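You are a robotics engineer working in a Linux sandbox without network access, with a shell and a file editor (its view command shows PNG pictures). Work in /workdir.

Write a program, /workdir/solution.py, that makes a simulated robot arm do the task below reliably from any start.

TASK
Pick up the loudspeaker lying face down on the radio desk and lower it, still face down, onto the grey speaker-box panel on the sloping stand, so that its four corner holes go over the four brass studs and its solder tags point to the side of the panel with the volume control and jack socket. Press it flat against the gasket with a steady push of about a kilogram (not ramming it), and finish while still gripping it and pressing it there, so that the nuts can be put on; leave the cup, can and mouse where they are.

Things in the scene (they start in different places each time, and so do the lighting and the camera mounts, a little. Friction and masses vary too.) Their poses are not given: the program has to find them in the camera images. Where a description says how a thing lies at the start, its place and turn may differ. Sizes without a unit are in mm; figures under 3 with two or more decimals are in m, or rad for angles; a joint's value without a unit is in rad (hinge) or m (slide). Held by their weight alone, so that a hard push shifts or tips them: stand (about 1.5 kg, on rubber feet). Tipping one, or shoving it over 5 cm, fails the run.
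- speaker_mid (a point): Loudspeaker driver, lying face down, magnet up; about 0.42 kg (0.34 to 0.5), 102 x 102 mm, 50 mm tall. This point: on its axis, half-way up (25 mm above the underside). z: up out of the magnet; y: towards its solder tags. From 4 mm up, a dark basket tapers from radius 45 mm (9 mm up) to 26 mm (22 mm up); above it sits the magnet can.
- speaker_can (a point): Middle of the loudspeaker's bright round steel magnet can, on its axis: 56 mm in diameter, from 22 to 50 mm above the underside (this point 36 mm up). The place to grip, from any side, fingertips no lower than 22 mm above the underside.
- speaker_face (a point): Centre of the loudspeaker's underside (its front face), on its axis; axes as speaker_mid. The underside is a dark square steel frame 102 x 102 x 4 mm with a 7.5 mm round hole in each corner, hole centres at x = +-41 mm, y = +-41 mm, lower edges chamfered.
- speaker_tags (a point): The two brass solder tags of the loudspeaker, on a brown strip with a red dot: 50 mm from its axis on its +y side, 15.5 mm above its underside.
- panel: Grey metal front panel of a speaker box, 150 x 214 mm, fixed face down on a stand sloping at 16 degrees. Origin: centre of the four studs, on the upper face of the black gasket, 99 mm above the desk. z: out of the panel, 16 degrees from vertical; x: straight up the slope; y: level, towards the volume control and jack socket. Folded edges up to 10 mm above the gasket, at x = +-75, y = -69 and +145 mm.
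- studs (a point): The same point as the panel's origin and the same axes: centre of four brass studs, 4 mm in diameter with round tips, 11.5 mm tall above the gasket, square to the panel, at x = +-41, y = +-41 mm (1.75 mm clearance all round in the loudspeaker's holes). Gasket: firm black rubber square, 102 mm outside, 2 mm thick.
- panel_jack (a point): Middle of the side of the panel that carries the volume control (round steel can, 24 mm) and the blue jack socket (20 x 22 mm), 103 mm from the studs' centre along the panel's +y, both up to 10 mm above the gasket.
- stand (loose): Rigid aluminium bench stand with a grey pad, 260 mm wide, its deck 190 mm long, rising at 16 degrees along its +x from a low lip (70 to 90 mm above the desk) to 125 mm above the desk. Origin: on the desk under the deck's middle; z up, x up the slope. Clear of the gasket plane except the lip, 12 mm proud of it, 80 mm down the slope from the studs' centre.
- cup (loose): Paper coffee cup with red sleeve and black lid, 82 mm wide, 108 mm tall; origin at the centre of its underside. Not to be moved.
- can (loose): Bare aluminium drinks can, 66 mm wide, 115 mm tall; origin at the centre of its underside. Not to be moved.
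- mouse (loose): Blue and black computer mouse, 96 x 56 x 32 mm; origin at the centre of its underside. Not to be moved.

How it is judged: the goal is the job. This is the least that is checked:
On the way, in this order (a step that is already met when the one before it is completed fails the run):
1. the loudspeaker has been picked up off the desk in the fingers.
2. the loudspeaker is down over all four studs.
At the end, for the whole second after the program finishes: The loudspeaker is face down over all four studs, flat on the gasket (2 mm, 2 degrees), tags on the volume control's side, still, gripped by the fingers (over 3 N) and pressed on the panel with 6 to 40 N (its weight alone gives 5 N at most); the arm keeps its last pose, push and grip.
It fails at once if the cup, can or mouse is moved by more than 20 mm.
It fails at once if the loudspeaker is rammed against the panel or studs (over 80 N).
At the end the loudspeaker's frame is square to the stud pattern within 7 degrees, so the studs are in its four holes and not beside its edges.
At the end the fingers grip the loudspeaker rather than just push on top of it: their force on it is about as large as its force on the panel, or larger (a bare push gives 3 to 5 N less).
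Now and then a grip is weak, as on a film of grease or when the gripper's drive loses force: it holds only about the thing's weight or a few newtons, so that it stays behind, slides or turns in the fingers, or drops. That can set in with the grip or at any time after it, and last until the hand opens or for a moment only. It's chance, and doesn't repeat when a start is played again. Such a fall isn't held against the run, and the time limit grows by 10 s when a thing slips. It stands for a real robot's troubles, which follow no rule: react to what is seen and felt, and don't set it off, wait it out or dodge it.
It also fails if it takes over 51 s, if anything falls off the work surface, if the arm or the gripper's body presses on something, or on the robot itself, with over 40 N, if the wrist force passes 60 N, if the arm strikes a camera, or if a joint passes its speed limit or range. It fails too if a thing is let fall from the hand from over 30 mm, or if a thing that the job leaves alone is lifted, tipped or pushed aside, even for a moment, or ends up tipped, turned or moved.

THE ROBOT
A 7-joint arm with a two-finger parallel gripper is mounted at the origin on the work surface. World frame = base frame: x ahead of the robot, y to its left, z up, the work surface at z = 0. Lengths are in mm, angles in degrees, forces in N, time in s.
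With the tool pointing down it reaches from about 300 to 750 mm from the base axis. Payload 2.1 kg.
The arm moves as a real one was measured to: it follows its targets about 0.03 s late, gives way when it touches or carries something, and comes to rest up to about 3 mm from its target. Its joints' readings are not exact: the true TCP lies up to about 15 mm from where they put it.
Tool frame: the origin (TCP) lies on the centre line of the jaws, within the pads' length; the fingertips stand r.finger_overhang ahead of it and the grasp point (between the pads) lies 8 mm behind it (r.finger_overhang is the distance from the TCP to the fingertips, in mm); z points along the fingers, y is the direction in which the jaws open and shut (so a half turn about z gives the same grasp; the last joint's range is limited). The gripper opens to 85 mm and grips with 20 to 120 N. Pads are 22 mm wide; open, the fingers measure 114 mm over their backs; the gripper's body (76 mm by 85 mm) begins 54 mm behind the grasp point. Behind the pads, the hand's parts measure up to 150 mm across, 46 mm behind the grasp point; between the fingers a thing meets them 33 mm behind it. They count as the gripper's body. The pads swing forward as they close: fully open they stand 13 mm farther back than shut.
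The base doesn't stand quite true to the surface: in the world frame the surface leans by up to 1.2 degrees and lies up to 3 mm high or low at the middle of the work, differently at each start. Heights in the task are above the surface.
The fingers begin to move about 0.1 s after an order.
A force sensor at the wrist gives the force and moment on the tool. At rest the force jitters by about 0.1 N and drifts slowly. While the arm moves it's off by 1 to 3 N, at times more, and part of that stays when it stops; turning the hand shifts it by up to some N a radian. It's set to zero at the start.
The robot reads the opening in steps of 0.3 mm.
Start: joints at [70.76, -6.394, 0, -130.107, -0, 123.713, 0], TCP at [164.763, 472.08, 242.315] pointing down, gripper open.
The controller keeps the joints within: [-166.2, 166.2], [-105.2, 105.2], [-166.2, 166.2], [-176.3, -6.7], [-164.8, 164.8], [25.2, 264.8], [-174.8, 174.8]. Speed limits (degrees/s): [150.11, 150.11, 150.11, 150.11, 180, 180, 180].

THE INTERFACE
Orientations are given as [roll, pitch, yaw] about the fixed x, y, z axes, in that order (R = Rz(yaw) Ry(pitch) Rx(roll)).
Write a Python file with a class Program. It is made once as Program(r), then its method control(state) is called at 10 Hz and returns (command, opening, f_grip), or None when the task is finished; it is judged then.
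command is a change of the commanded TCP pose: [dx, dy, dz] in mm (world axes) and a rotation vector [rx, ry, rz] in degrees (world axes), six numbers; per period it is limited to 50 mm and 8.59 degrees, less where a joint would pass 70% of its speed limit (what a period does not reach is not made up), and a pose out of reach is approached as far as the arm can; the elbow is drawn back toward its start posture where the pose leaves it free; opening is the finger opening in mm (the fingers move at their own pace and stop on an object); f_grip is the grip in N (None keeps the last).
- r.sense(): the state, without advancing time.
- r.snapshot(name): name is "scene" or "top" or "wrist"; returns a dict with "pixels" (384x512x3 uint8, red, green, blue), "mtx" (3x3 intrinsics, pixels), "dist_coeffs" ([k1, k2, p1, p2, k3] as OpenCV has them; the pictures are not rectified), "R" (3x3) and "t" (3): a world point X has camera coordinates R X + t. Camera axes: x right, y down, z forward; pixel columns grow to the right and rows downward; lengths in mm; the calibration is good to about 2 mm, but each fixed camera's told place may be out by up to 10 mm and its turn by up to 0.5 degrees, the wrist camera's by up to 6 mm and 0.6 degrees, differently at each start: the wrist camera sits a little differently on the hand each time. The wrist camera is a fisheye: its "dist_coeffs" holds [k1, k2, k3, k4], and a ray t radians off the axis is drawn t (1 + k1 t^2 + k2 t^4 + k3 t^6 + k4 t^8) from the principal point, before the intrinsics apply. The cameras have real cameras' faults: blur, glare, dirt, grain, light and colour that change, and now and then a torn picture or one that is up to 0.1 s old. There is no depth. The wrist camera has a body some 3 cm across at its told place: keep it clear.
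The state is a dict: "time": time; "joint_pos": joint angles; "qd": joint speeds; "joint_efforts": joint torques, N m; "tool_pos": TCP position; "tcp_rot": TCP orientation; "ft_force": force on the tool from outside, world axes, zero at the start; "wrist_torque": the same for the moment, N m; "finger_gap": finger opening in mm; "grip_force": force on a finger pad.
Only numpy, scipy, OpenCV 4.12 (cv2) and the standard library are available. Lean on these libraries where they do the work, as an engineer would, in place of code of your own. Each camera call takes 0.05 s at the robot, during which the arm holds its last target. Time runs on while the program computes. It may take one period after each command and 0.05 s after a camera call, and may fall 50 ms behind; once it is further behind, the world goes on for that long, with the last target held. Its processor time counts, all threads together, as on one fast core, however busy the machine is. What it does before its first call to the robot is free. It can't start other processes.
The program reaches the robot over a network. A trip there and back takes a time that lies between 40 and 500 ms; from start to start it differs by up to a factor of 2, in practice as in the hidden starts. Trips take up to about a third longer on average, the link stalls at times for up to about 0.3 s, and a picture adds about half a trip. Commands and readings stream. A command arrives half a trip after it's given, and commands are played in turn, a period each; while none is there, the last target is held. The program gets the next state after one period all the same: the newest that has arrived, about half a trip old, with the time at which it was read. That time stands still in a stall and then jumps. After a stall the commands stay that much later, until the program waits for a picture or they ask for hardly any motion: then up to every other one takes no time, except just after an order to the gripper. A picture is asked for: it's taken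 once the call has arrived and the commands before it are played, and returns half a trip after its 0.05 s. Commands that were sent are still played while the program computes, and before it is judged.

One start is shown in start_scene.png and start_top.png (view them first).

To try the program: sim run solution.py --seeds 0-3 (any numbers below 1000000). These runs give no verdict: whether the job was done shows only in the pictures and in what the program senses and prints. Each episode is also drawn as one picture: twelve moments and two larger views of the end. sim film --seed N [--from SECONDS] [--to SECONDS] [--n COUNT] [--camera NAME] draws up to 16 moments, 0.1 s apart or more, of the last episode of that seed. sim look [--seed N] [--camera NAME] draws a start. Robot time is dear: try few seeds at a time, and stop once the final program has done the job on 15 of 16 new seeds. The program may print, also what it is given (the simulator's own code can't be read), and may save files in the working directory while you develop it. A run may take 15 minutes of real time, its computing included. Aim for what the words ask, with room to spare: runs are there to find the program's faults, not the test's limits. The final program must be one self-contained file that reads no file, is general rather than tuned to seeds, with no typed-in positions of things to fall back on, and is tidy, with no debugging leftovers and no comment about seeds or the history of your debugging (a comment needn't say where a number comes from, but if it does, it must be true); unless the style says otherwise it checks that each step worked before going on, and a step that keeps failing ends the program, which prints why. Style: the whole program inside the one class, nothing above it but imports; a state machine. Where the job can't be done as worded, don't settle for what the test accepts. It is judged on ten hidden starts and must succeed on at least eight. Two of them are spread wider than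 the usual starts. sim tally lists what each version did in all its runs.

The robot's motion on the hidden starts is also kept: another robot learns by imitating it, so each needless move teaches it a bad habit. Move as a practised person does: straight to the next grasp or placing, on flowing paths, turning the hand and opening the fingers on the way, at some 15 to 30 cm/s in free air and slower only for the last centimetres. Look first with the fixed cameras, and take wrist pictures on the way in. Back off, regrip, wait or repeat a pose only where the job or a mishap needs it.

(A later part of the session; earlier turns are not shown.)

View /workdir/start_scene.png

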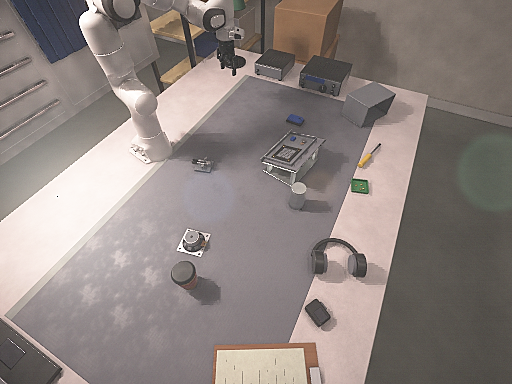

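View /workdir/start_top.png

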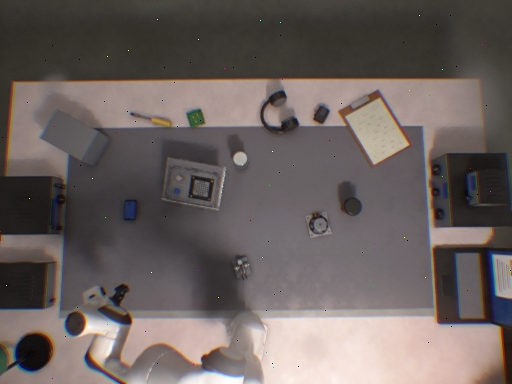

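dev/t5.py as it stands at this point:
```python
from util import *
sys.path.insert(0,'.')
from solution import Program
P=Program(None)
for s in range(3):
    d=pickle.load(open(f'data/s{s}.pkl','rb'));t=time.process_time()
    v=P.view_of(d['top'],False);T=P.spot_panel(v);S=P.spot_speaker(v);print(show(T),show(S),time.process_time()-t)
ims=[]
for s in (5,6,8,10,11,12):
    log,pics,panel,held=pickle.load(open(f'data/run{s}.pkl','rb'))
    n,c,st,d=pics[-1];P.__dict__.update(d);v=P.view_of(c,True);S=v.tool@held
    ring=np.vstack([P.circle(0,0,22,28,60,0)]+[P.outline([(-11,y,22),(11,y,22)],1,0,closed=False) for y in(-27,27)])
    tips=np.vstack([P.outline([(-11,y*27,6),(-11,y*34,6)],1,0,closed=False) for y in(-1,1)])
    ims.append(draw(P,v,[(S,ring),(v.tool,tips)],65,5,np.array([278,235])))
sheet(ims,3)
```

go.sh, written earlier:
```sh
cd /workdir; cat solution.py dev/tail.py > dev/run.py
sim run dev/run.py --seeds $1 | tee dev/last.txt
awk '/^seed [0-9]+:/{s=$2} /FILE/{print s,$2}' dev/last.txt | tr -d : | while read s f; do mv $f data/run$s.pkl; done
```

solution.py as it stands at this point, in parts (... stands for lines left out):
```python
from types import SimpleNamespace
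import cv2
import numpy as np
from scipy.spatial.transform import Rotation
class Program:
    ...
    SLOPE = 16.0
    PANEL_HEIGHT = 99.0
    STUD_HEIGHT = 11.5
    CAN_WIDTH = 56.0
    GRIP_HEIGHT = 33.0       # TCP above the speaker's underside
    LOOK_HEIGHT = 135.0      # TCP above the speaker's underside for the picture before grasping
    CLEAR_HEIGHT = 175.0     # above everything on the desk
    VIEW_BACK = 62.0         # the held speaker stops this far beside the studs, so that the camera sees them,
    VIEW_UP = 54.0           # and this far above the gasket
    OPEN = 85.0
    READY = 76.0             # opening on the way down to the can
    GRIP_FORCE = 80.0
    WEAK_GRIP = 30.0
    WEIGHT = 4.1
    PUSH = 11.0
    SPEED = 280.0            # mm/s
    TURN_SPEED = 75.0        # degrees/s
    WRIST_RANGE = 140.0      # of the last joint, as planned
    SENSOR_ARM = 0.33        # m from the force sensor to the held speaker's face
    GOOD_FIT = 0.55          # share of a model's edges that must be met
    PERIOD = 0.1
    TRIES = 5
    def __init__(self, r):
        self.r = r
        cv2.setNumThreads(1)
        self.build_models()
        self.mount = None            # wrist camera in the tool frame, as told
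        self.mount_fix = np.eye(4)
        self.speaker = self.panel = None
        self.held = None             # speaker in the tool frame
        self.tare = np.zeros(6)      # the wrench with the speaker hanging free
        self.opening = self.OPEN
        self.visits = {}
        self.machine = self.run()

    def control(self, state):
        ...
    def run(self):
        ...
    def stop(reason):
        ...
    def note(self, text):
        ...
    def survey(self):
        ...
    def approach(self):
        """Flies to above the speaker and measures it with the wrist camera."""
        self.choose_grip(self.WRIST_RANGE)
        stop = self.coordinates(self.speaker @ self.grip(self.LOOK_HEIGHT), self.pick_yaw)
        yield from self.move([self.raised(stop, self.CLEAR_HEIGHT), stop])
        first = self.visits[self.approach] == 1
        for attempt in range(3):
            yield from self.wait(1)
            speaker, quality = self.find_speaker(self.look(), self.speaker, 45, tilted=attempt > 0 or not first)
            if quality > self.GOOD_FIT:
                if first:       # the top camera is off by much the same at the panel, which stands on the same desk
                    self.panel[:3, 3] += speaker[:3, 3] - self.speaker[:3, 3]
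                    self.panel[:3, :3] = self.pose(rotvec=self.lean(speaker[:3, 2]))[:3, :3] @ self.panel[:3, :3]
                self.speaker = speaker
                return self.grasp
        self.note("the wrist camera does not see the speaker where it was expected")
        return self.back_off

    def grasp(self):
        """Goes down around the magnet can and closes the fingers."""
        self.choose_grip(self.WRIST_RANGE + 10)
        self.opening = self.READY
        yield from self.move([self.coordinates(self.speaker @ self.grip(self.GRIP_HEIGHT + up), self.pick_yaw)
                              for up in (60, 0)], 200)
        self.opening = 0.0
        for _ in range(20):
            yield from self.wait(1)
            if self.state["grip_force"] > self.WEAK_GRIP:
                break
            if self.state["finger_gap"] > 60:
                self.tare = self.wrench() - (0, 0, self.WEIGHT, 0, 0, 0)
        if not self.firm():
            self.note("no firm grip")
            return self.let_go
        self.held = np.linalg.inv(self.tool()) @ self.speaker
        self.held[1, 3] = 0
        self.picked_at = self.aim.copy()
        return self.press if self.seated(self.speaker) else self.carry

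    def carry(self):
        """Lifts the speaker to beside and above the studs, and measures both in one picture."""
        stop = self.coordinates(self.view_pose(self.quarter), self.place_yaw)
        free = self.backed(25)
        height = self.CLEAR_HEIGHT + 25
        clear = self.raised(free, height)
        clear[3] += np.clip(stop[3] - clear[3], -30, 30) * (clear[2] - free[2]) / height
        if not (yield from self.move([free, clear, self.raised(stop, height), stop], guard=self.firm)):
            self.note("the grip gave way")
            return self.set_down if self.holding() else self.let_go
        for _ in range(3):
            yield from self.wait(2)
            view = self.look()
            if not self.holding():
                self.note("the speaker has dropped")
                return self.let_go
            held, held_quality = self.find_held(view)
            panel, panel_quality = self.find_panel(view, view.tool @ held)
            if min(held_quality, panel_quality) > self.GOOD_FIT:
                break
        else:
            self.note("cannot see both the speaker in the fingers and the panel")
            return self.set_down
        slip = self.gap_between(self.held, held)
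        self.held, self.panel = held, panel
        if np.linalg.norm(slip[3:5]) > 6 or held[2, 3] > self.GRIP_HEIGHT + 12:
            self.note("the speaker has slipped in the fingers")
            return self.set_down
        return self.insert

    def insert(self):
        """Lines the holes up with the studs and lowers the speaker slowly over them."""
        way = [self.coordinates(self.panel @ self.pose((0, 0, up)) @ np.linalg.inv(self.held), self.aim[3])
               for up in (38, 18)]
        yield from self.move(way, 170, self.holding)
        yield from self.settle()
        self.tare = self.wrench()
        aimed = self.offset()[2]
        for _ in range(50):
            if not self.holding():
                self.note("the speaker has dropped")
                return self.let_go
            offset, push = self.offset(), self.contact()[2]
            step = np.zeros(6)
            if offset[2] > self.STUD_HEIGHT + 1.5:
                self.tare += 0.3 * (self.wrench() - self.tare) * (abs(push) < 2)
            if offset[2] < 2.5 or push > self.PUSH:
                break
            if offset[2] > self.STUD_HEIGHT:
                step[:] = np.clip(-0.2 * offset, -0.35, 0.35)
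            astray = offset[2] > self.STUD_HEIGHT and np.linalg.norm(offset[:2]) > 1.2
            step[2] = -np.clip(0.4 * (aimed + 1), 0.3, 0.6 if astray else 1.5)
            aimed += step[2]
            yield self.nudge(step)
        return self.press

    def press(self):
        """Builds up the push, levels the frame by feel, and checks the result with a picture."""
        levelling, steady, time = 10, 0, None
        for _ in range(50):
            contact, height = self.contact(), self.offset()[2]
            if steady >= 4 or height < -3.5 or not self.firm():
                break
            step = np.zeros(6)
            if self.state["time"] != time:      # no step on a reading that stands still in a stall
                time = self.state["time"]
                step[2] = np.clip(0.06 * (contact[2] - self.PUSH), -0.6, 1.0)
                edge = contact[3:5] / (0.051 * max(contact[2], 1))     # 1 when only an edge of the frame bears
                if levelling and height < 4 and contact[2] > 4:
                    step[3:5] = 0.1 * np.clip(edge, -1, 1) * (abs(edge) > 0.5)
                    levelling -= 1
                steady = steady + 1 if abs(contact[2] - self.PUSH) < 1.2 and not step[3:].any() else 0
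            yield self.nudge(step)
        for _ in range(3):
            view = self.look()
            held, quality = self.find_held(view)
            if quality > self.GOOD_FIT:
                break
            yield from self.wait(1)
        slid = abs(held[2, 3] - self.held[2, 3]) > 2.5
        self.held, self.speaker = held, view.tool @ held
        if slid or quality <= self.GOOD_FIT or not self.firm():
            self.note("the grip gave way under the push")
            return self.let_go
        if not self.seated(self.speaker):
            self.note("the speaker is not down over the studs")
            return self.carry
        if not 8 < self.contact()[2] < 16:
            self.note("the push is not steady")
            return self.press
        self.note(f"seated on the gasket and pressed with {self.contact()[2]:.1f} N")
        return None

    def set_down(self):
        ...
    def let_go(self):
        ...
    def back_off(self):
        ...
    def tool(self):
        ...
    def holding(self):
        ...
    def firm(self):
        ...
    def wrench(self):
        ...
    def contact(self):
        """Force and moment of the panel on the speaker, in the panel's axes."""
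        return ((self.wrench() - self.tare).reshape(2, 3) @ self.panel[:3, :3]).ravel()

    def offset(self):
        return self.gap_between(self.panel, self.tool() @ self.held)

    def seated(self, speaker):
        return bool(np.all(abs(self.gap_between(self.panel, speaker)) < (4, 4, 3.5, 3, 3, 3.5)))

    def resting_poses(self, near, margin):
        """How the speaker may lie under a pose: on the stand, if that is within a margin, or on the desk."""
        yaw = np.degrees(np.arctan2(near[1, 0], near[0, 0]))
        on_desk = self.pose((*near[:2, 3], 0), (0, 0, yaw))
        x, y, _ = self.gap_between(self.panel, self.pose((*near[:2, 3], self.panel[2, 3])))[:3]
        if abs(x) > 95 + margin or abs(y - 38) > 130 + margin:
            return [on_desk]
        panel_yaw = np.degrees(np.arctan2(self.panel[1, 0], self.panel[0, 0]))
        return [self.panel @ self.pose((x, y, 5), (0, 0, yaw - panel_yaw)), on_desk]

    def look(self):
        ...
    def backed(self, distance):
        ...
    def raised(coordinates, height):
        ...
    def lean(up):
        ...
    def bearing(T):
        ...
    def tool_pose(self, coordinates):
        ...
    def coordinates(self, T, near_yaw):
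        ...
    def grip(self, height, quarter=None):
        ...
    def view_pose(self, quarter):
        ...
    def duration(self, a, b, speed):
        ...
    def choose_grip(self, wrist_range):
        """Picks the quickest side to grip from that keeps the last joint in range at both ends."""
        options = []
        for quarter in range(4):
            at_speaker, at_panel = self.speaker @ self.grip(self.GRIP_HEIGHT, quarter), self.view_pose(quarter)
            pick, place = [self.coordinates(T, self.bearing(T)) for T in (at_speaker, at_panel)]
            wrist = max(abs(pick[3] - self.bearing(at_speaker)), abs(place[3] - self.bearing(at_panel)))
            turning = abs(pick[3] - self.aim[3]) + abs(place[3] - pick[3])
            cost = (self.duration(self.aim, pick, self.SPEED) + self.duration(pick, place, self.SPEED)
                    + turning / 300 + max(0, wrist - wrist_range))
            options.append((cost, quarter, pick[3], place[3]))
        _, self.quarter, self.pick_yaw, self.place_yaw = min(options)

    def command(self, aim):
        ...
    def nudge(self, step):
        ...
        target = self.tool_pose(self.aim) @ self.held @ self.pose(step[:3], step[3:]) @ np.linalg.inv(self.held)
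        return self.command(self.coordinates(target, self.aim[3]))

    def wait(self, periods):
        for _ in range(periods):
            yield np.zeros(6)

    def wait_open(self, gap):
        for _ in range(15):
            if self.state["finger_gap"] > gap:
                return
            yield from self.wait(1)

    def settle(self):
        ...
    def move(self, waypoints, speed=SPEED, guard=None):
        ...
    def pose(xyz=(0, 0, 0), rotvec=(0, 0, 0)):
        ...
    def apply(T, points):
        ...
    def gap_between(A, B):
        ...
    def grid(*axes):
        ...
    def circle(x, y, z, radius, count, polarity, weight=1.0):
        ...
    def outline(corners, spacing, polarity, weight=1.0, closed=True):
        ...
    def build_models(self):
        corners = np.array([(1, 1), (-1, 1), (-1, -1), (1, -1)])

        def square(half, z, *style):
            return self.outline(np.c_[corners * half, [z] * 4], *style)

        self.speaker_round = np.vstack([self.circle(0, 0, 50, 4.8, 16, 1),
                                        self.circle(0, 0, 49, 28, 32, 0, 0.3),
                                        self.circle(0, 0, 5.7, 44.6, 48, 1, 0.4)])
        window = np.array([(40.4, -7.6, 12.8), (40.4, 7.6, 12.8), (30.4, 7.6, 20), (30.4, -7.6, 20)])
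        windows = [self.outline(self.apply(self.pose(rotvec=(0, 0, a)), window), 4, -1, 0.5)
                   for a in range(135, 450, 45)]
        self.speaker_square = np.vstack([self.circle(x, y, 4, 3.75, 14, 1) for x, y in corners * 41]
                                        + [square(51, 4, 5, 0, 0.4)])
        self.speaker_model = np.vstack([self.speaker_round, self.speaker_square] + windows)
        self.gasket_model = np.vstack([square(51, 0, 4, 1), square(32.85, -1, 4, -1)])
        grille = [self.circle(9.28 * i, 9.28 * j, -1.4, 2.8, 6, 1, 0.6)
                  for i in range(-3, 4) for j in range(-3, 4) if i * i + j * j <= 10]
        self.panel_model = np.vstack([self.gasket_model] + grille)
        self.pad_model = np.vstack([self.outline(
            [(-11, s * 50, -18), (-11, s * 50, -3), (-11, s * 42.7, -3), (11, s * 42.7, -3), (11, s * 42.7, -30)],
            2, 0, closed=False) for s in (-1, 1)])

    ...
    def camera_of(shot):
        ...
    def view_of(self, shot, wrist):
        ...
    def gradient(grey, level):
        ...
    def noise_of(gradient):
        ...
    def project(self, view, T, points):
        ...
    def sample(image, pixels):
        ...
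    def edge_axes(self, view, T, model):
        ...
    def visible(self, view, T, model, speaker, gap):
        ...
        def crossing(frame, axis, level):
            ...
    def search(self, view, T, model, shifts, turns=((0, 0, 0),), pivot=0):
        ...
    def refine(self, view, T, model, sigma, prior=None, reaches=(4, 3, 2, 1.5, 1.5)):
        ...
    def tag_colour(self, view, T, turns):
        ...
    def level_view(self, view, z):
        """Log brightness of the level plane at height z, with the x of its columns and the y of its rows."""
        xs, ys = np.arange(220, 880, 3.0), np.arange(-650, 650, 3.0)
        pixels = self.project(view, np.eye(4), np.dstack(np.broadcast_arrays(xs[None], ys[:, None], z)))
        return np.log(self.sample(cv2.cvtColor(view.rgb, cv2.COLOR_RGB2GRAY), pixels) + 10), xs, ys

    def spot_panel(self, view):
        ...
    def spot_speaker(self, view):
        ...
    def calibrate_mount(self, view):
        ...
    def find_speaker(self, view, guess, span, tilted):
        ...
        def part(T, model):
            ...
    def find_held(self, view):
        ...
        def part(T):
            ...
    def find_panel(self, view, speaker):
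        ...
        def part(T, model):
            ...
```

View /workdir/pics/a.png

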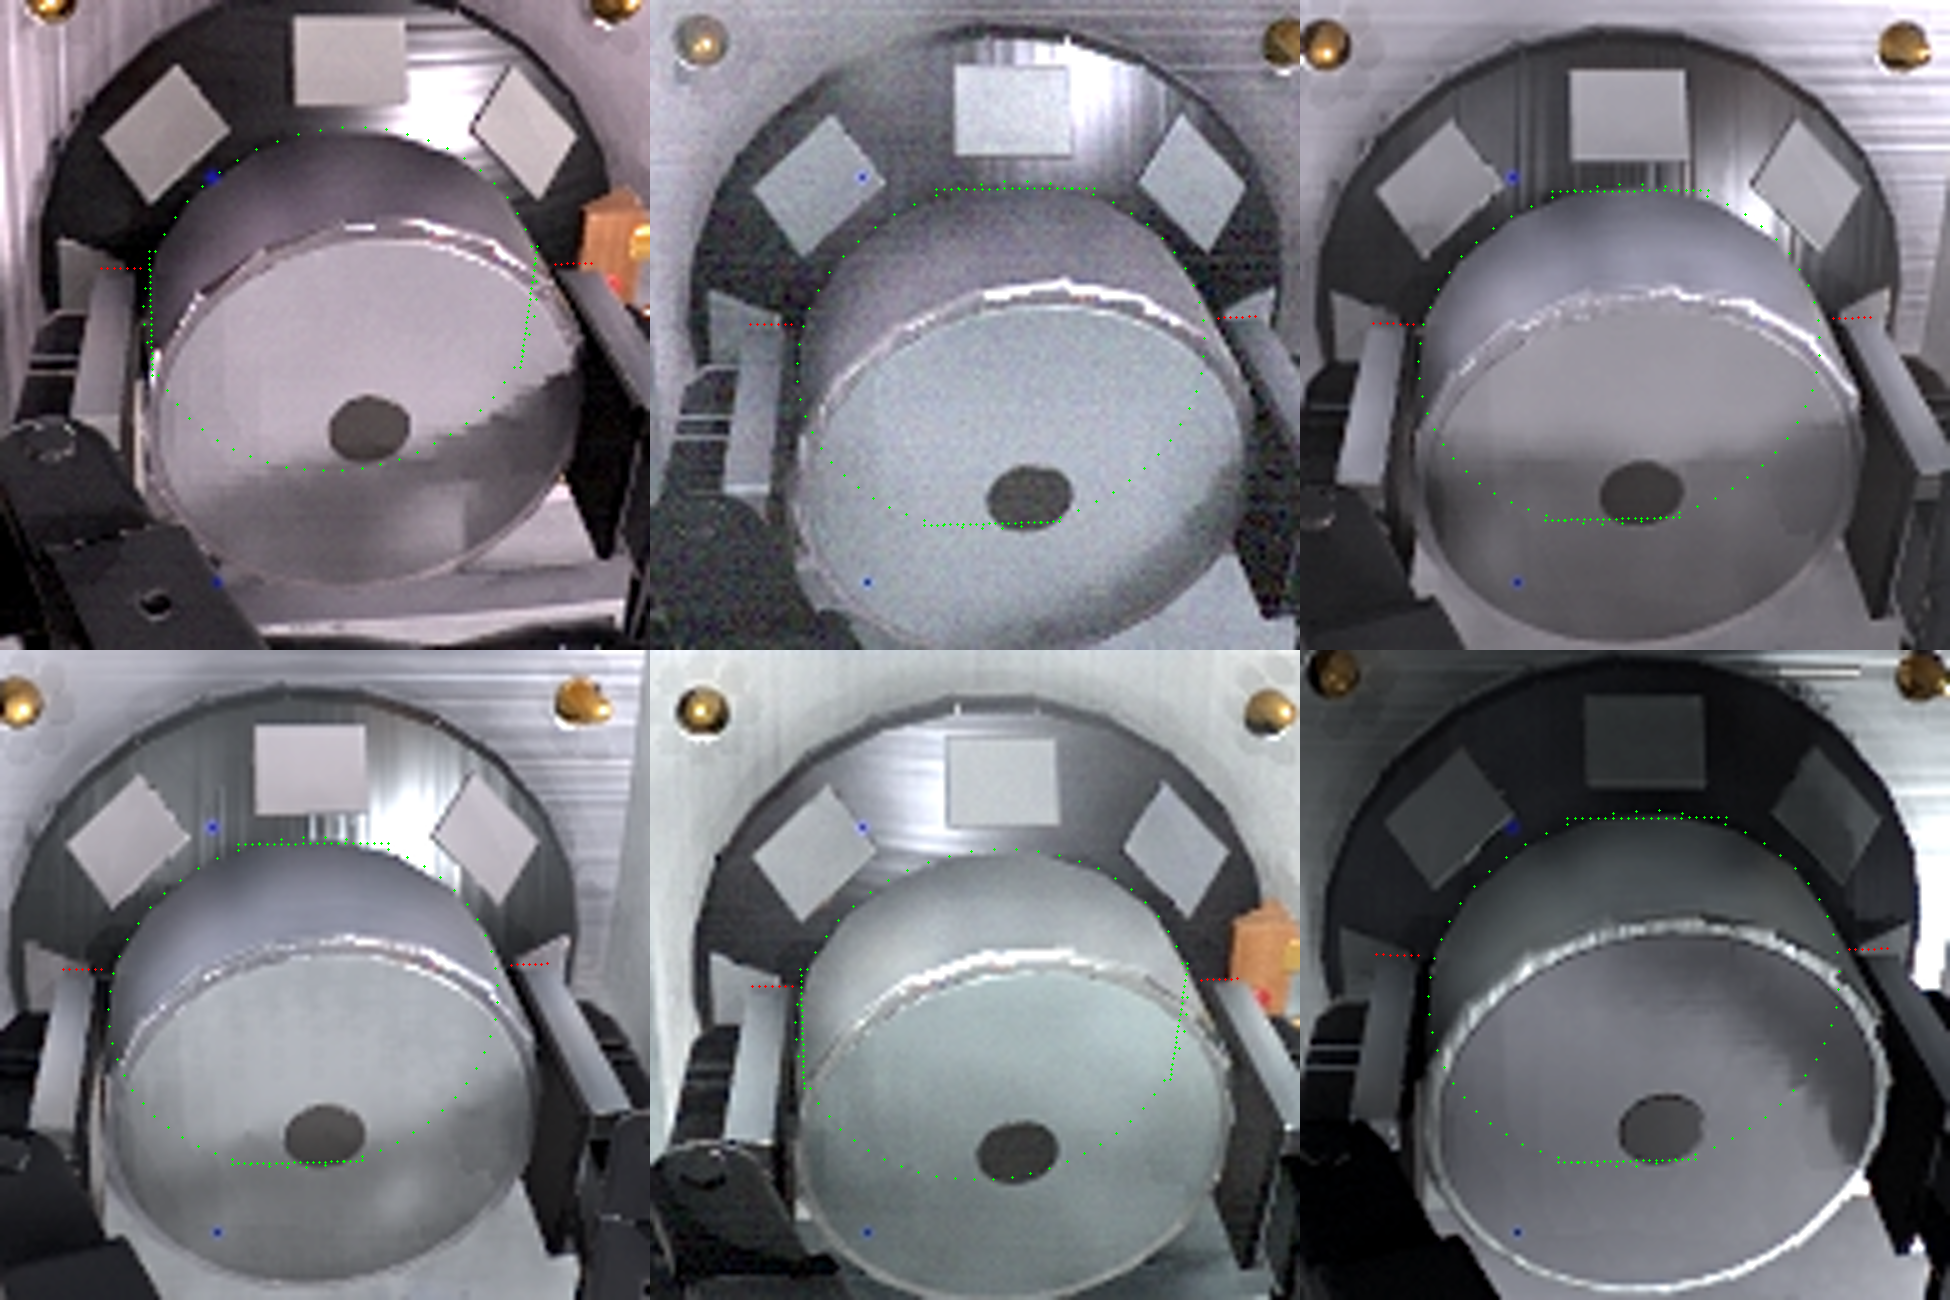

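```bash
cd /workdir; python3 - <<'E'
s=open('solution.py').read()
def rep(a,b):
    global s
    assert s.count(a)==1,a
    s=s.replace(a,b)
rep('''        pixels = self.project(view, np.eye(4), np.dstack(np.broadcast_arrays(xs[None], ys[:, None], z)))
''','''        to_camera = np.linalg.inv(view.camera)[:3] @ [[3, 0, xs[0]], [0, 3, ys[0]], [0, 0, z], [0, 0, 1]]
        pixels, _ = cv2.initUndistortRectifyMap(view.mtx, view.dist, None, np.linalg.inv(to_camera),
                                                (len(xs), len(ys)), cv2.CV_32FC2)
''')
rep('''        first = self.visits[self.approach] == 1
''','')
rep("tilted=attempt > 0 or not first)","tilted=attempt > 0 or not self.rough)")
rep("if first:       # the top","if self.rough:      # the top")
rep('''@ self.panel[:3, :3]
                self.speaker = speaker
''','''@ self.panel[:3, :3]
                self.speaker, self.rough = speaker, False
''')
rep('''        self.held = None  ''','''        self.rough = True            # so far only the top camera has placed them
        self.picked_at = None
        self.held = None  ''')
rep('''        self.opening = 0.0
        for _ in range(20):
            yield from self.wait(1)
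            if self.state["grip_force"] > self.WEAK_GRIP:
                break
            if self.state["finger_gap"] > 60:
                self.tare = self.wrench() - (0, 0, self.WEIGHT, 0, 0, 0)
        if not self.firm():
''','''        yield from self.close()
        if self.holding() and not self.firm():
            self.note("weak grip, closing again")
            self.opening = self.OPEN
            yield from self.wait_open(80)
            yield from self.close()
        if not self.firm():
''')
rep('''    def wait_open(self, gap):''','''    def close(self):
        """Closes the fingers, and notes what the sensor would read with the speaker hanging from them."""
        self.opening, narrow = 0.0, 0
        for _ in range(20):
            yield from self.wait(1)
            if self.state["finger_gap"] > 60:
                self.tare = self.wrench() - (0, 0, self.WEIGHT, 0, 0, 0)
            else:
                narrow += 1
            if self.firm() or narrow > 4:
                return

    def wait_open(self, gap):''')
rep('''            return self.set_down if self.holding() else self.let_go
''','''            if not self.holding():
                return self.let_go
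            return self.carry if self.firm() else self.set_down
''')
rep('''        x, y, _ = self.gap_between(self.panel, self.pose((*near[:2, 3], self.panel[2, 3])))[:3]
        if abs(x) > 95 + margin or abs(y - 38) > 130 + margin:
            return [on_desk]
''','''        if self.beside_stand(near) > margin:
            return [on_desk]
        x, y = self.under(near)
''')
rep('''    def resting_poses(''','''    def under(self, T):
        """The panel's x and y of the place under or over a pose."""
        return self.gap_between(self.panel, self.pose((*T[:2, 3], self.panel[2, 3])))[:2]

    def beside_stand(self, T):
        """How far a pose is outside the stand's deck, seen from above."""
        return np.max(abs(self.under(T) - (15, 38)) - (95, 130))

    def resting_poses(''')
rep('''that keeps the last joint in range at both ends."""''','''that keeps the hand off the stand and the last joint in range."""''')
rep('''            cost = (self.duration''','''            room = min(self.beside_stand(at_speaker @ self.pose((0, side, 0))) for side in (-75, 75))
            cramped = max(0, 15 - room) if self.speaker[2, 3] < 50 else 0
            cost = (self.duration''')
rep("max(0, wrist - wrist_range))","max(0, wrist - wrist_range) + cramped / 5)")
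rep('''        self.note(f"seated on the gasket and pressed with {self.contact()[2]:.1f} N")
''','''        offset = self.gap_between(self.panel, self.speaker)
        self.note(f"seated within {np.linalg.norm(offset[:3]):.1f} mm and {np.linalg.norm(offset[3:]):.1f} degrees, "
                  f"pressed with {self.contact()[2]:.1f} N, gripped with {self.state['grip_force']:.0f} N")
''')
rep('''        aimed = self.offset()[2]
''','''        aimed = self.offset()[2]      # the commanded height, which runs ahead of the readings
''')
rep('''            step = np.zeros(6)
            if offset[2] > self.STUD_HEIGHT + 1.5:
                self.tare += 0.3 * (self.wrench() - self.tare) * (abs(push) < 2)
            if offset[2] < 2.5 or push > self.PUSH:
                break
            if offset[2] > self.STUD_HEIGHT:
                step[:] = np.clip(-0.2 * offset, -0.35, 0.35)
            astray = offset[2] > self.STUD_HEIGHT and np.linalg.norm(offset[:2]) > 1.2
''','''            if offset[2] < 2.5 or push > self.PUSH:
                break
            if offset[2] > self.STUD_HEIGHT + 1.5 and abs(push) < 2:
                self.tare += 0.3 * (self.wrench() - self.tare)
            above_studs = offset[2] > self.STUD_HEIGHT
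            astray = above_studs and np.linalg.norm(offset[:2]) > 1.2
            step = np.clip(-0.2 * offset, -0.35, 0.35) if above_studs else np.zeros(6)
''')
rep('''        window = np.array([(40.4''','''        # The pale patches around the basket.
        window = np.array([(40.4''')
open('solution.py','w').write(s)
E
rm dev/mk.py; python3 dev/t5.py; awk 'length>120' solution.py; sim run solution.py --seeds 100-107
```

```text
[505. 211.  99.  -0. -16. -15.] [ 659. -131.    0.    0.    0.   -5.] 0.15356525799999998
[ 604. -167.   99.    0.  -16.   10.] [ 601.  199.    0.    0.    0. -140.] 0.12137110500000015
[478.  88.  99.  -0. -16. -10.] [ 608. -142.    0.    0.    0.  155.] 0.10224236799999997
            if self.state["time"] > before["time"] and moved < 2 and np.linalg.norm(self.state["tool_pos"] - self.aim[:3]) < 6:
seed 100: ran (15.56 s, 0.12 s of it while the program computed)
  peaks (forces smoothed over 0.04 s; joint_speed as a share of its limit): {'wrist_N': 11.19, 'joint_speed': 0.56}
  printed:
    14.2 s: seated within 0.5 mm and 0.7 degrees, pressed with 11.4 N, gripped with 87 N
seed 101: ran (14.79 s, 0.1 s of it while the program computed)
  peaks (forces smoothed over 0.04 s; joint_speed as a share of its limit): {'wrist_N': 9.45, 'joint_speed': 0.26}
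  printed:
    13.4 s: seated within 0.9 mm and 0.5 degrees, pressed with 10.7 N, gripped with 87 N
seed 102: ran (15.0 s, 0.07 s of it while the program computed)
  peaks (forces smoothed over 0.04 s; joint_speed as a share of its limit): {'wrist_N': 11.17, 'joint_speed': 0.24}
  printed:
    13.7 s: seated within 0.9 mm and 0.5 degrees, pressed with 10.9 N, gripped with 87 N
seed 103: ran (15.33 s, 0.05 s of it while the program computed)
  peaks (forces smoothed over 0.04 s; joint_speed as a share of its limit): {'wrist_N': 11.1, 'joint_speed': 0.54}
  printed:
    14.0 s: seated within 0.7 mm and 1.1 degrees, pressed with 11.5 N, gripped with 87 N
seed 104: ran (15.26 s, 0.06 s of it while the program computed)
  peaks (forces smoothed over 0.04 s; joint_speed as a share of its limit): {'wrist_N': 9.71, 'joint_speed': 0.6}
  printed:
    13.9 s: seated within 0.3 mm and 1.1 degrees, pressed with 10.5 N, gripped with 87 N
seed 105: ran (15.36 s, 0.22 s of it while the program computed)
  peaks (forces smoothed over 0.04 s; joint_speed as a share of its limit): {'wrist_N': 11.13, 'joint_speed': 0.31}
  printed:
    14.0 s: seated within 0.2 mm and 1.6 degrees, pressed with 11.4 N, gripped with 88 N
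seed 106: ran (14.73 s, 0.12 s of it while the program computed)
  peaks (forces smoothed over 0.04 s; joint_speed as a share of its limit): {'wrist_N': 9.47, 'joint_speed': 0.3}
  printed:
    13.4 s: seated within 0.2 mm and 1.5 degrees, pressed with 10.3 N, gripped with 87 N
seed 107: ran (15.41 s, 0.07 s of it while the program computed)
  peaks (forces smoothed over 0.04 s; joint_speed as a share of its limit): {'wrist_N': 10.18, 'joint_speed': 0.38}
  printed:
    14.1 s: seated within 0.6 mm and 1.1 degrees, pressed with 10.7 N, gripped with 87 N
seed 100 drawn, picture: /workdir/pics/film_49_100.png
seed 101 drawn, picture: /workdir/pics/film_49_101.png
seed 102 drawn, picture: /workdir/pics/film_49_102.png
seed 103 drawn, picture: /workdir/pics/film_49_103.png
seed 104 drawn, picture: /workdir/pics/film_49_104.png
seed 105 drawn, picture: /workdir/pics/film_49_105.png
seed 106 drawn, picture: /workdir/pics/film_49_106.png
seed 107 drawn, picture: /workdir/pics/film_49_107.png
8 run
```

```bash
cd /workdir; python3 - <<'E'
s=open('solution.py').read()
a='''            if self.state["time"] > before["time"] and moved < 2 and np.linalg.norm(self.state["tool_pos"] - self.aim[:3]) < 6:
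'''
assert a in s
s=s.replace(a,'''            behind = np.linalg.norm(self.state["tool_pos"] - self.aim[:3])
            if self.state["time"] > before["time"] and moved < 2 and behind < 6:
''')
open('solution.py','w').write(s)
E
cat >> dev/tail.py <<'E'
    def nudge(s,step):
        c=s.contact()
        if s.offset()[2]<3: print('   %.1f'%s.state['time'],s.offset(),c[:3],c[3:5]/(.051*max(c[2],1)),step[2:5])
        return Base.nudge(s,step)
E
bash dev/go.sh 105-106
```

```text
seed 105: ran (15.76 s, 0.17 s of it while the program computed)
  peaks (forces smoothed over 0.04 s; joint_speed as a share of its limit): {'wrist_N': 11.11, 'joint_speed': 0.31}
  printed:
      spk 4.4 [ 571.57 -258.06    8.89] [-18.09  -8.1    8.89  -0.66   0.84   3.62] 0.92
      held 9.3 [ 0.02 -0.62  1.3  -0.71  0.43 -0.16] 0.79 off [59.75 -1.93 51.18 -0.59  0.73 -0.27] contact [-0.19 -1.14 -0.17  0.45  0.24 -0.04]
      panel [-3.3   6.37  0.97  0.58 -0.84  0.92] 1.0 quarter 0
       12.2 [-0.17  0.21  2.2   0.04 -0.   -0.03] [-0.04  0.29 -0.4 ] [-0.5   0.71] [-0.6  0.   0. ]
       12.3 [ 0.06  0.23  1.35  0.05 -0.03 -0.03] [-0.66 -0.12  1.74] [1.92 1.89] [-0.56  0.    0.  ]
       12.3 [ 0.06  0.25  1.34  0.03 -0.03 -0.02] [-0.52 -0.25  1.81] [1.61 1.88] [-0.55  0.    0.  ]
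       12.5 [ 0.05  0.25  1.33  0.01 -0.04 -0.  ] [-0.31 -0.12  2.22] [1.12 1.79] [-0.53  0.    0.  ]
       12.6 [ 0.13  0.25  1.2  -0.   -0.06  0.01] [-0.48 -0.33  3.56] [1.22 1.29] [-0.45  0.    0.  ]
       12.7 [ 0.21  0.25  1.06 -0.01 -0.08  0.02] [-0.57 -0.41  4.53] [1.11 1.35] [-0.39  0.1   0.1 ]
       12.8 [ 0.28  0.25  0.96 -0.02 -0.1   0.02] [-0.8  -0.5   5.49] [1.05 1.13] [-0.33  0.1   0.1 ]
       12.9 [ 0.37  0.24  0.84 -0.03 -0.11  0.03] [-0.77 -0.64  6.55] [1.03 1.31] [-0.27  0.1   0.1 ]
       13.0 [ 0.42  0.24  0.76 -0.04 -0.13  0.04] [-1.08 -0.68  7.31] [1.01 1.12] [-0.22  0.1   0.1 ]
       13.1 [ 0.4   0.17  0.62 -0.   -0.08 -0.06] [-1.24 -0.92  7.84] [1.03 1.04] [-0.19  0.1   0.1 ]
       13.2 [ 0.43  0.18  0.45  0.1   0.01 -0.05] [-1.42 -0.85  8.26] [0.79 0.95] [-0.16  0.08  0.09]
       13.2 [ 0.43  0.18  0.33  0.19  0.09 -0.05] [-1.48 -1.24  8.9 ] [0.89 0.92] [-0.13  0.09  0.09]
       13.4 [ 0.42  0.18  0.21  0.31  0.19 -0.05] [-1.85 -1.25  9.52] [0.48 0.68] [-0.09  0.    0.07]
       13.5 [ 0.4   0.22  0.2   0.39  0.25 -0.05] [-2.02 -1.11 10.09] [-0.22  0.57] [-0.05 -0.    0.06]
       13.6 [ 0.34  0.23  0.2   0.45  0.35 -0.05] [-1.94 -0.88 10.4 ] [-0.69  0.56] [-0.04 -0.07  0.06]
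       13.7 [ 0.28  0.22  0.21  0.5   0.46 -0.05] [-2.21 -1.06 10.76] [-0.64  0.38] [-0.01  0.    0.  ]
       13.8 [ 0.25  0.2   0.22  0.52  0.53 -0.05] [-2.53 -0.58 10.99] [-0.84  0.25] [-0.  0.  0.]
       13.9 [ 0.25  0.19  0.21  0.52  0.58 -0.07] [-2.83 -0.39 11.14] [-0.85  0.12] [0.01 0.   0.  ]
       14.0 [ 0.21  0.19  0.18  0.48  0.64 -0.06] [-2.63 -0.57 11.16] [-0.83  0.25] [0.01 0.   0.  ]
      held 14.4 [-0.41 -0.08 -0.5  -0.23  0.89 -0.08] 0.84 off [-0.23  0.11 -0.31  0.23  1.55 -0.13] contact [-2.68 -0.53 11.01 -0.4   0.07  0.03]
    14.4 s: seated within 0.4 mm and 1.6 degrees, pressed with 11.0 N, gripped with 88 N
    FILE /workdir/data/r_26715.pkl
seed 106: ran (14.83 s, 0.16 s of it while the program computed)
  peaks (forces smoothed over 0.04 s; joint_speed as a share of its limit): {'wrist_N': 10.66, 'joint_speed': 0.28}
  printed:
      spk 3.8 [684.08 155.61  11.29] [ 4.97 -7.54 11.29 -1.94 -0.3  -4.19] 0.96
      held 8.6 [ 0.08  0.15  1.26 -0.26  0.62  0.12] 0.82 off [60.14  1.31 51.35  0.    0.88  0.15] contact [ 1.12 -0.59 -0.41  0.26  0.65  0.02]
      panel [-4.5  -5.39 -7.08  0.31 -0.18  4.14] 1.0 quarter 0
       11.3 [-0.15 -0.02  2.02 -0.02  0.02 -0.  ] [ 0.36  0.14 -0.23] [-0.95  2.4 ] [-0.6  0.   0. ]
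       11.4 [ 0.1  -0.01  1.26 -0.01 -0.01 -0.  ] [-0.72 -0.1   1.69] [0.34 0.91] [-0.56  0.    0.  ]
       11.5 [ 0.07 -0.03  1.23  0.03 -0.03 -0.03] [-0.69  0.08  1.98] [0.35 0.5 ] [-0.54  0.    0.  ]
       11.6 [ 0.13 -0.03  1.12  0.06 -0.06 -0.03] [-0.59  0.2   2.87] [0.11 0.67] [-0.49  0.    0.  ]
       11.7 [ 0.26 -0.03  0.95  0.07 -0.11 -0.04] [-0.6   0.2   4.09] [0.06 1.04] [-0.41  0.    0.1 ]
       11.8 [ 0.34 -0.03  0.84  0.09 -0.14 -0.05] [-0.92  0.28  4.95] [-0.12  0.76] [-0.36 -0.    0.08]
       11.9 [ 0.42 -0.01  0.7   0.09 -0.13  0.02] [-0.91  0.76  5.92] [-0.35  0.95] [-0.3 -0.   0.1]
       12.0 [ 0.51 -0.03  0.55  0.08 -0.09  0.02] [-1.    0.83  6.5 ] [-0.12  0.92] [-0.27 -0.    0.09]
       12.1 [ 0.58 -0.05  0.4   0.05 -0.02  0.02] [-1.21  0.98  7.32] [0.15 0.81] [-0.22  0.    0.08]
       12.2 [ 0.6  -0.05  0.32  0.04  0.04  0.02] [-1.04  0.84  7.69] [0.3  0.94] [-0.2   0.    0.09]
       12.3 [ 0.62 -0.05  0.19  0.05  0.16  0.02] [-1.41  0.94  8.08] [0.25 0.74] [-0.18  0.    0.07]
       12.4 [ 0.6  -0.05  0.17  0.05  0.21  0.02] [-1.41  1.03  8.11] [0.15 0.71] [-0.17  0.    0.07]
       12.5 [ 0.57 -0.05  0.15  0.05  0.28  0.02] [-1.62  1.2   8.5 ] [0.08 0.54] [-0.15  0.    0.05]
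       12.6 [ 0.52 -0.05  0.14  0.06  0.37  0.02] [-1.77  1.42  9.11] [-0.01  0.5 ] [-0.11 -0.    0.  ]
       12.7 [ 0.47 -0.05  0.14  0.06  0.43  0.02] [-1.96  1.47  9.51] [0.02 0.41] [-0.09  0.    0.  ]
       12.8 [ 0.45 -0.06  0.13  0.06  0.47  0.02] [-2.05  1.74  9.75] [-0.17  0.38] [-0.07  0.    0.  ]
       12.9 [ 0.43 -0.05  0.12  0.07  0.48  0.02] [-2.    1.69  9.89] [-0.27  0.38] [-0.07  0.    0.  ]
       13.0 [ 0.43 -0.04  0.12  0.07  0.48  0.02] [-2.04  1.75 10.  ] [-0.33  0.36] [-0.06  0.    0.  ]
       13.1 [ 0.42 -0.04  0.11  0.08  0.49  0.02] [-2.02  1.77 10.09] [-0.41  0.35] [-0.05  0.    0.  ]
       13.2 [ 0.41 -0.04  0.11  0.08  0.49  0.02] [-1.97  1.7  10.2 ] [-0.4   0.42] [-0.05  0.    0.  ]
      held 13.5 [-0.6  -0.1  -0.13 -0.18  0.96 -0.04] 0.9 off [-0.21 -0.14 -0.02 -0.08  1.47 -0.01] contact [-1.93  1.78 10.44 -0.27  0.22 -0.08]
    13.5 s: seated within 0.2 mm and 1.5 degrees, pressed with 10.4 N, gripped with 87 N
    FILE /workdir/data/r_29207.pkl
seed 105 drawn, picture: /workdir/pics/film_51_105.png
seed 106 drawn, picture: /workdir/pics/film_51_106.png
2 run
```

```bash
cd /workdir; sed -i 's/< (4, 4, 3.5, 3, 3, 3.5)))/< (4, 4, 3.5, 3.5, 3.5, 3.5)))/' solution.py
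python3 - <<'E'
s=open('/workdir/solution.py').read()
a='''        offset = self.gap_between(self.panel, self.speaker)
        self.note(f"seated within {np.linalg.norm(offset[:3]):.1f} mm and {np.linalg.norm(offset[3:]):.1f} degrees, "
'''
assert a in s
s=s.replace(a,'''        offset = self.gap_between(self.panel, self.speaker)
        self.note(f"seated {np.linalg.norm(offset[:3]):.1f} mm from where the gasket was seen, "
''')
open('/workdir/solution.py','w').write(s)
E
sim run solution.py --seeds 200-215
```

```text
seed 200: ran (16.13 s, 0.12 s of it while the program computed)
  peaks (forces smoothed over 0.04 s; joint_speed as a share of its limit): {'wrist_N': 9.81, 'joint_speed': 0.33}
  printed:
    14.8 s: seated 0.4 mm from where the gasket was seen, pressed with 10.6 N, gripped with 91 N
seed 201: ran (16.4 s, 0.08 s of it while the program computed)
  peaks (forces smoothed over 0.04 s; joint_speed as a share of its limit): {'wrist_N': 12.8, 'joint_speed': 0.51}
  printed:
    15.1 s: seated 0.4 mm from where the gasket was seen, pressed with 11.3 N, gripped with 87 N
seed 202: ran (15.5 s, 0.05 s of it while the program computed)
  peaks (forces smoothed over 0.04 s; joint_speed as a share of its limit): {'wrist_N': 10.58, 'joint_speed': 0.29}
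  printed:
    14.2 s: seated 1.1 mm from where the gasket was seen, pressed with 11.3 N, gripped with 88 N
seed 203: ran (15.69 s, 0.06 s of it while the program computed)
  peaks (forces smoothed over 0.04 s; joint_speed as a share of its limit): {'wrist_N': 12.62, 'joint_speed': 0.51}
  printed:
    14.4 s: seated 0.5 mm from where the gasket was seen, pressed with 10.7 N, gripped with 87 N
seed 204: ran (15.48 s, 0.1 s of it while the program computed)
  peaks (forces smoothed over 0.04 s; joint_speed as a share of its limit): {'wrist_N': 11.11, 'joint_speed': 0.25}
  printed:
    14.1 s: seated 0.4 mm from where the gasket was seen, pressed with 11.1 N, gripped with 87 N
seed 205: ran (15.57 s, 0.07 s of it while the program computed)
  peaks (forces smoothed over 0.04 s; joint_speed as a share of its limit): {'wrist_N': 10.63, 'joint_speed': 0.31}
  printed:
    14.2 s: seated 0.7 mm from where the gasket was seen, pressed with 10.0 N, gripped with 87 N
seed 206: ran (16.13 s, 0.12 s of it while the program computed)
  peaks (forces smoothed over 0.04 s; joint_speed as a share of its limit): {'wrist_N': 13.95, 'joint_speed': 0.31}
  printed:
    14.8 s: seated 0.5 mm from where the gasket was seen, pressed with 10.7 N, gripped with 87 N
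seed 207: ran (15.41 s, 0.05 s of it while the program computed)
  peaks (forces smoothed over 0.04 s; joint_speed as a share of its limit): {'wrist_N': 10.48, 'joint_speed': 0.5}
  printed:
    14.1 s: seated 0.4 mm from where the gasket was seen, pressed with 10.6 N, gripped with 87 N
seed 208: ran (14.52 s, 0.07 s of it while the program computed)
  peaks (forces smoothed over 0.04 s; joint_speed as a share of its limit): {'wrist_N': 10.64, 'joint_speed': 0.59}
  printed:
    13.2 s: seated 0.4 mm from where the gasket was seen, pressed with 11.4 N, gripped with 88 N
seed 209: ran (17.91 s, 0.1 s of it while the program computed)
  peaks (forces smoothed over 0.04 s; joint_speed as a share of its limit): {'wrist_N': 10.33, 'joint_speed': 0.39}
  printed:
    5.3 s: the grip gave way
    16.6 s: seated 0.5 mm from where the gasket was seen, pressed with 12.6 N, gripped with 87 N
seed 210: ran (14.03 s, 0.07 s of it while the program computed)
  peaks (forces smoothed over 0.04 s; joint_speed as a share of its limit): {'wrist_N': 10.01, 'joint_speed': 0.45}
  printed:
    12.7 s: seated 1.2 mm from where the gasket was seen, pressed with 10.8 N, gripped with 87 N
seed 211: ran (21.59 s, 0.12 s of it while the program computed)
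  peaks (forces smoothed over 0.04 s; joint_speed as a share of its limit): {'wrist_N': 13.19, 'joint_speed': 0.52}
  printed:
    14.3 s: the grip gave way under the push
    20.2 s: seated 0.9 mm from where the gasket was seen, pressed with 9.7 N, gripped with 59 N
seed 212: ran (14.62 s, 0.08 s of it while the program computed)
  peaks (forces smoothed over 0.04 s; joint_speed as a share of its limit): {'wrist_N': 9.82, 'joint_speed': 0.36}
  printed:
    13.3 s: seated 0.2 mm from where the gasket was seen, pressed with 10.4 N, gripped with 87 N
seed 213: ran (14.68 s, 0.08 s of it while the program computed)
  peaks (forces smoothed over 0.04 s; joint_speed as a share of its limit): {'wrist_N': 11.14, 'joint_speed': 0.49}
  printed:
    13.3 s: seated 0.6 mm from where the gasket was seen, pressed with 11.4 N, gripped with 88 N
seed 214: ran (14.49 s)
  peaks (forces smoothed over 0.04 s; joint_speed as a share of its limit): {'wrist_N': 12.0, 'joint_speed': 0.34}
  printed:
    13.2 s: seated 0.6 mm from where the gasket was seen, pressed with 10.5 N, gripped with 87 N
seed 215: ran (15.83 s, 0.05 s of it while the program computed)
  peaks (forces smoothed over 0.04 s; joint_speed as a share of its limit): {'wrist_N': 9.43, 'joint_speed': 0.29}
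  printed:
    14.5 s: seated 1.2 mm from where the gasket was seen, pressed with 10.8 N, gripped with 87 N
seed 200 drawn, picture: /workdir/pics/film_67_200.png
seed 201 drawn, picture: /workdir/pics/film_67_201.png
seed 202 drawn, picture: /workdir/pics/film_67_202.png
seed 203 drawn, picture: /workdir/pics/film_67_203.png
seed 204 drawn, picture: /workdir/pics/film_67_204.png
seed 205 drawn, picture: /workdir/pics/film_67_205.png
seed 206 drawn, picture: /workdir/pics/film_67_206.png
seed 207 drawn, picture: /workdir/pics/film_67_207.png
seed 208 drawn, picture: /workdir/pics/film_67_208.png
seed 209 drawn, picture: /workdir/pics/film_67_209.png
seed 210 drawn, picture: /workdir/pics/film_67_210.png
seed 211 drawn, picture: /workdir/pics/film_67_211.png
seed 212 drawn, picture: /workdir/pics/film_67_212.png
seed 213 drawn, picture: /workdir/pics/film_67_213.png
seed 214 drawn, picture: /workdir/pics/film_67_214.png
seed 215 drawn, picture: /workdir/pics/film_67_215.png
16 run
```

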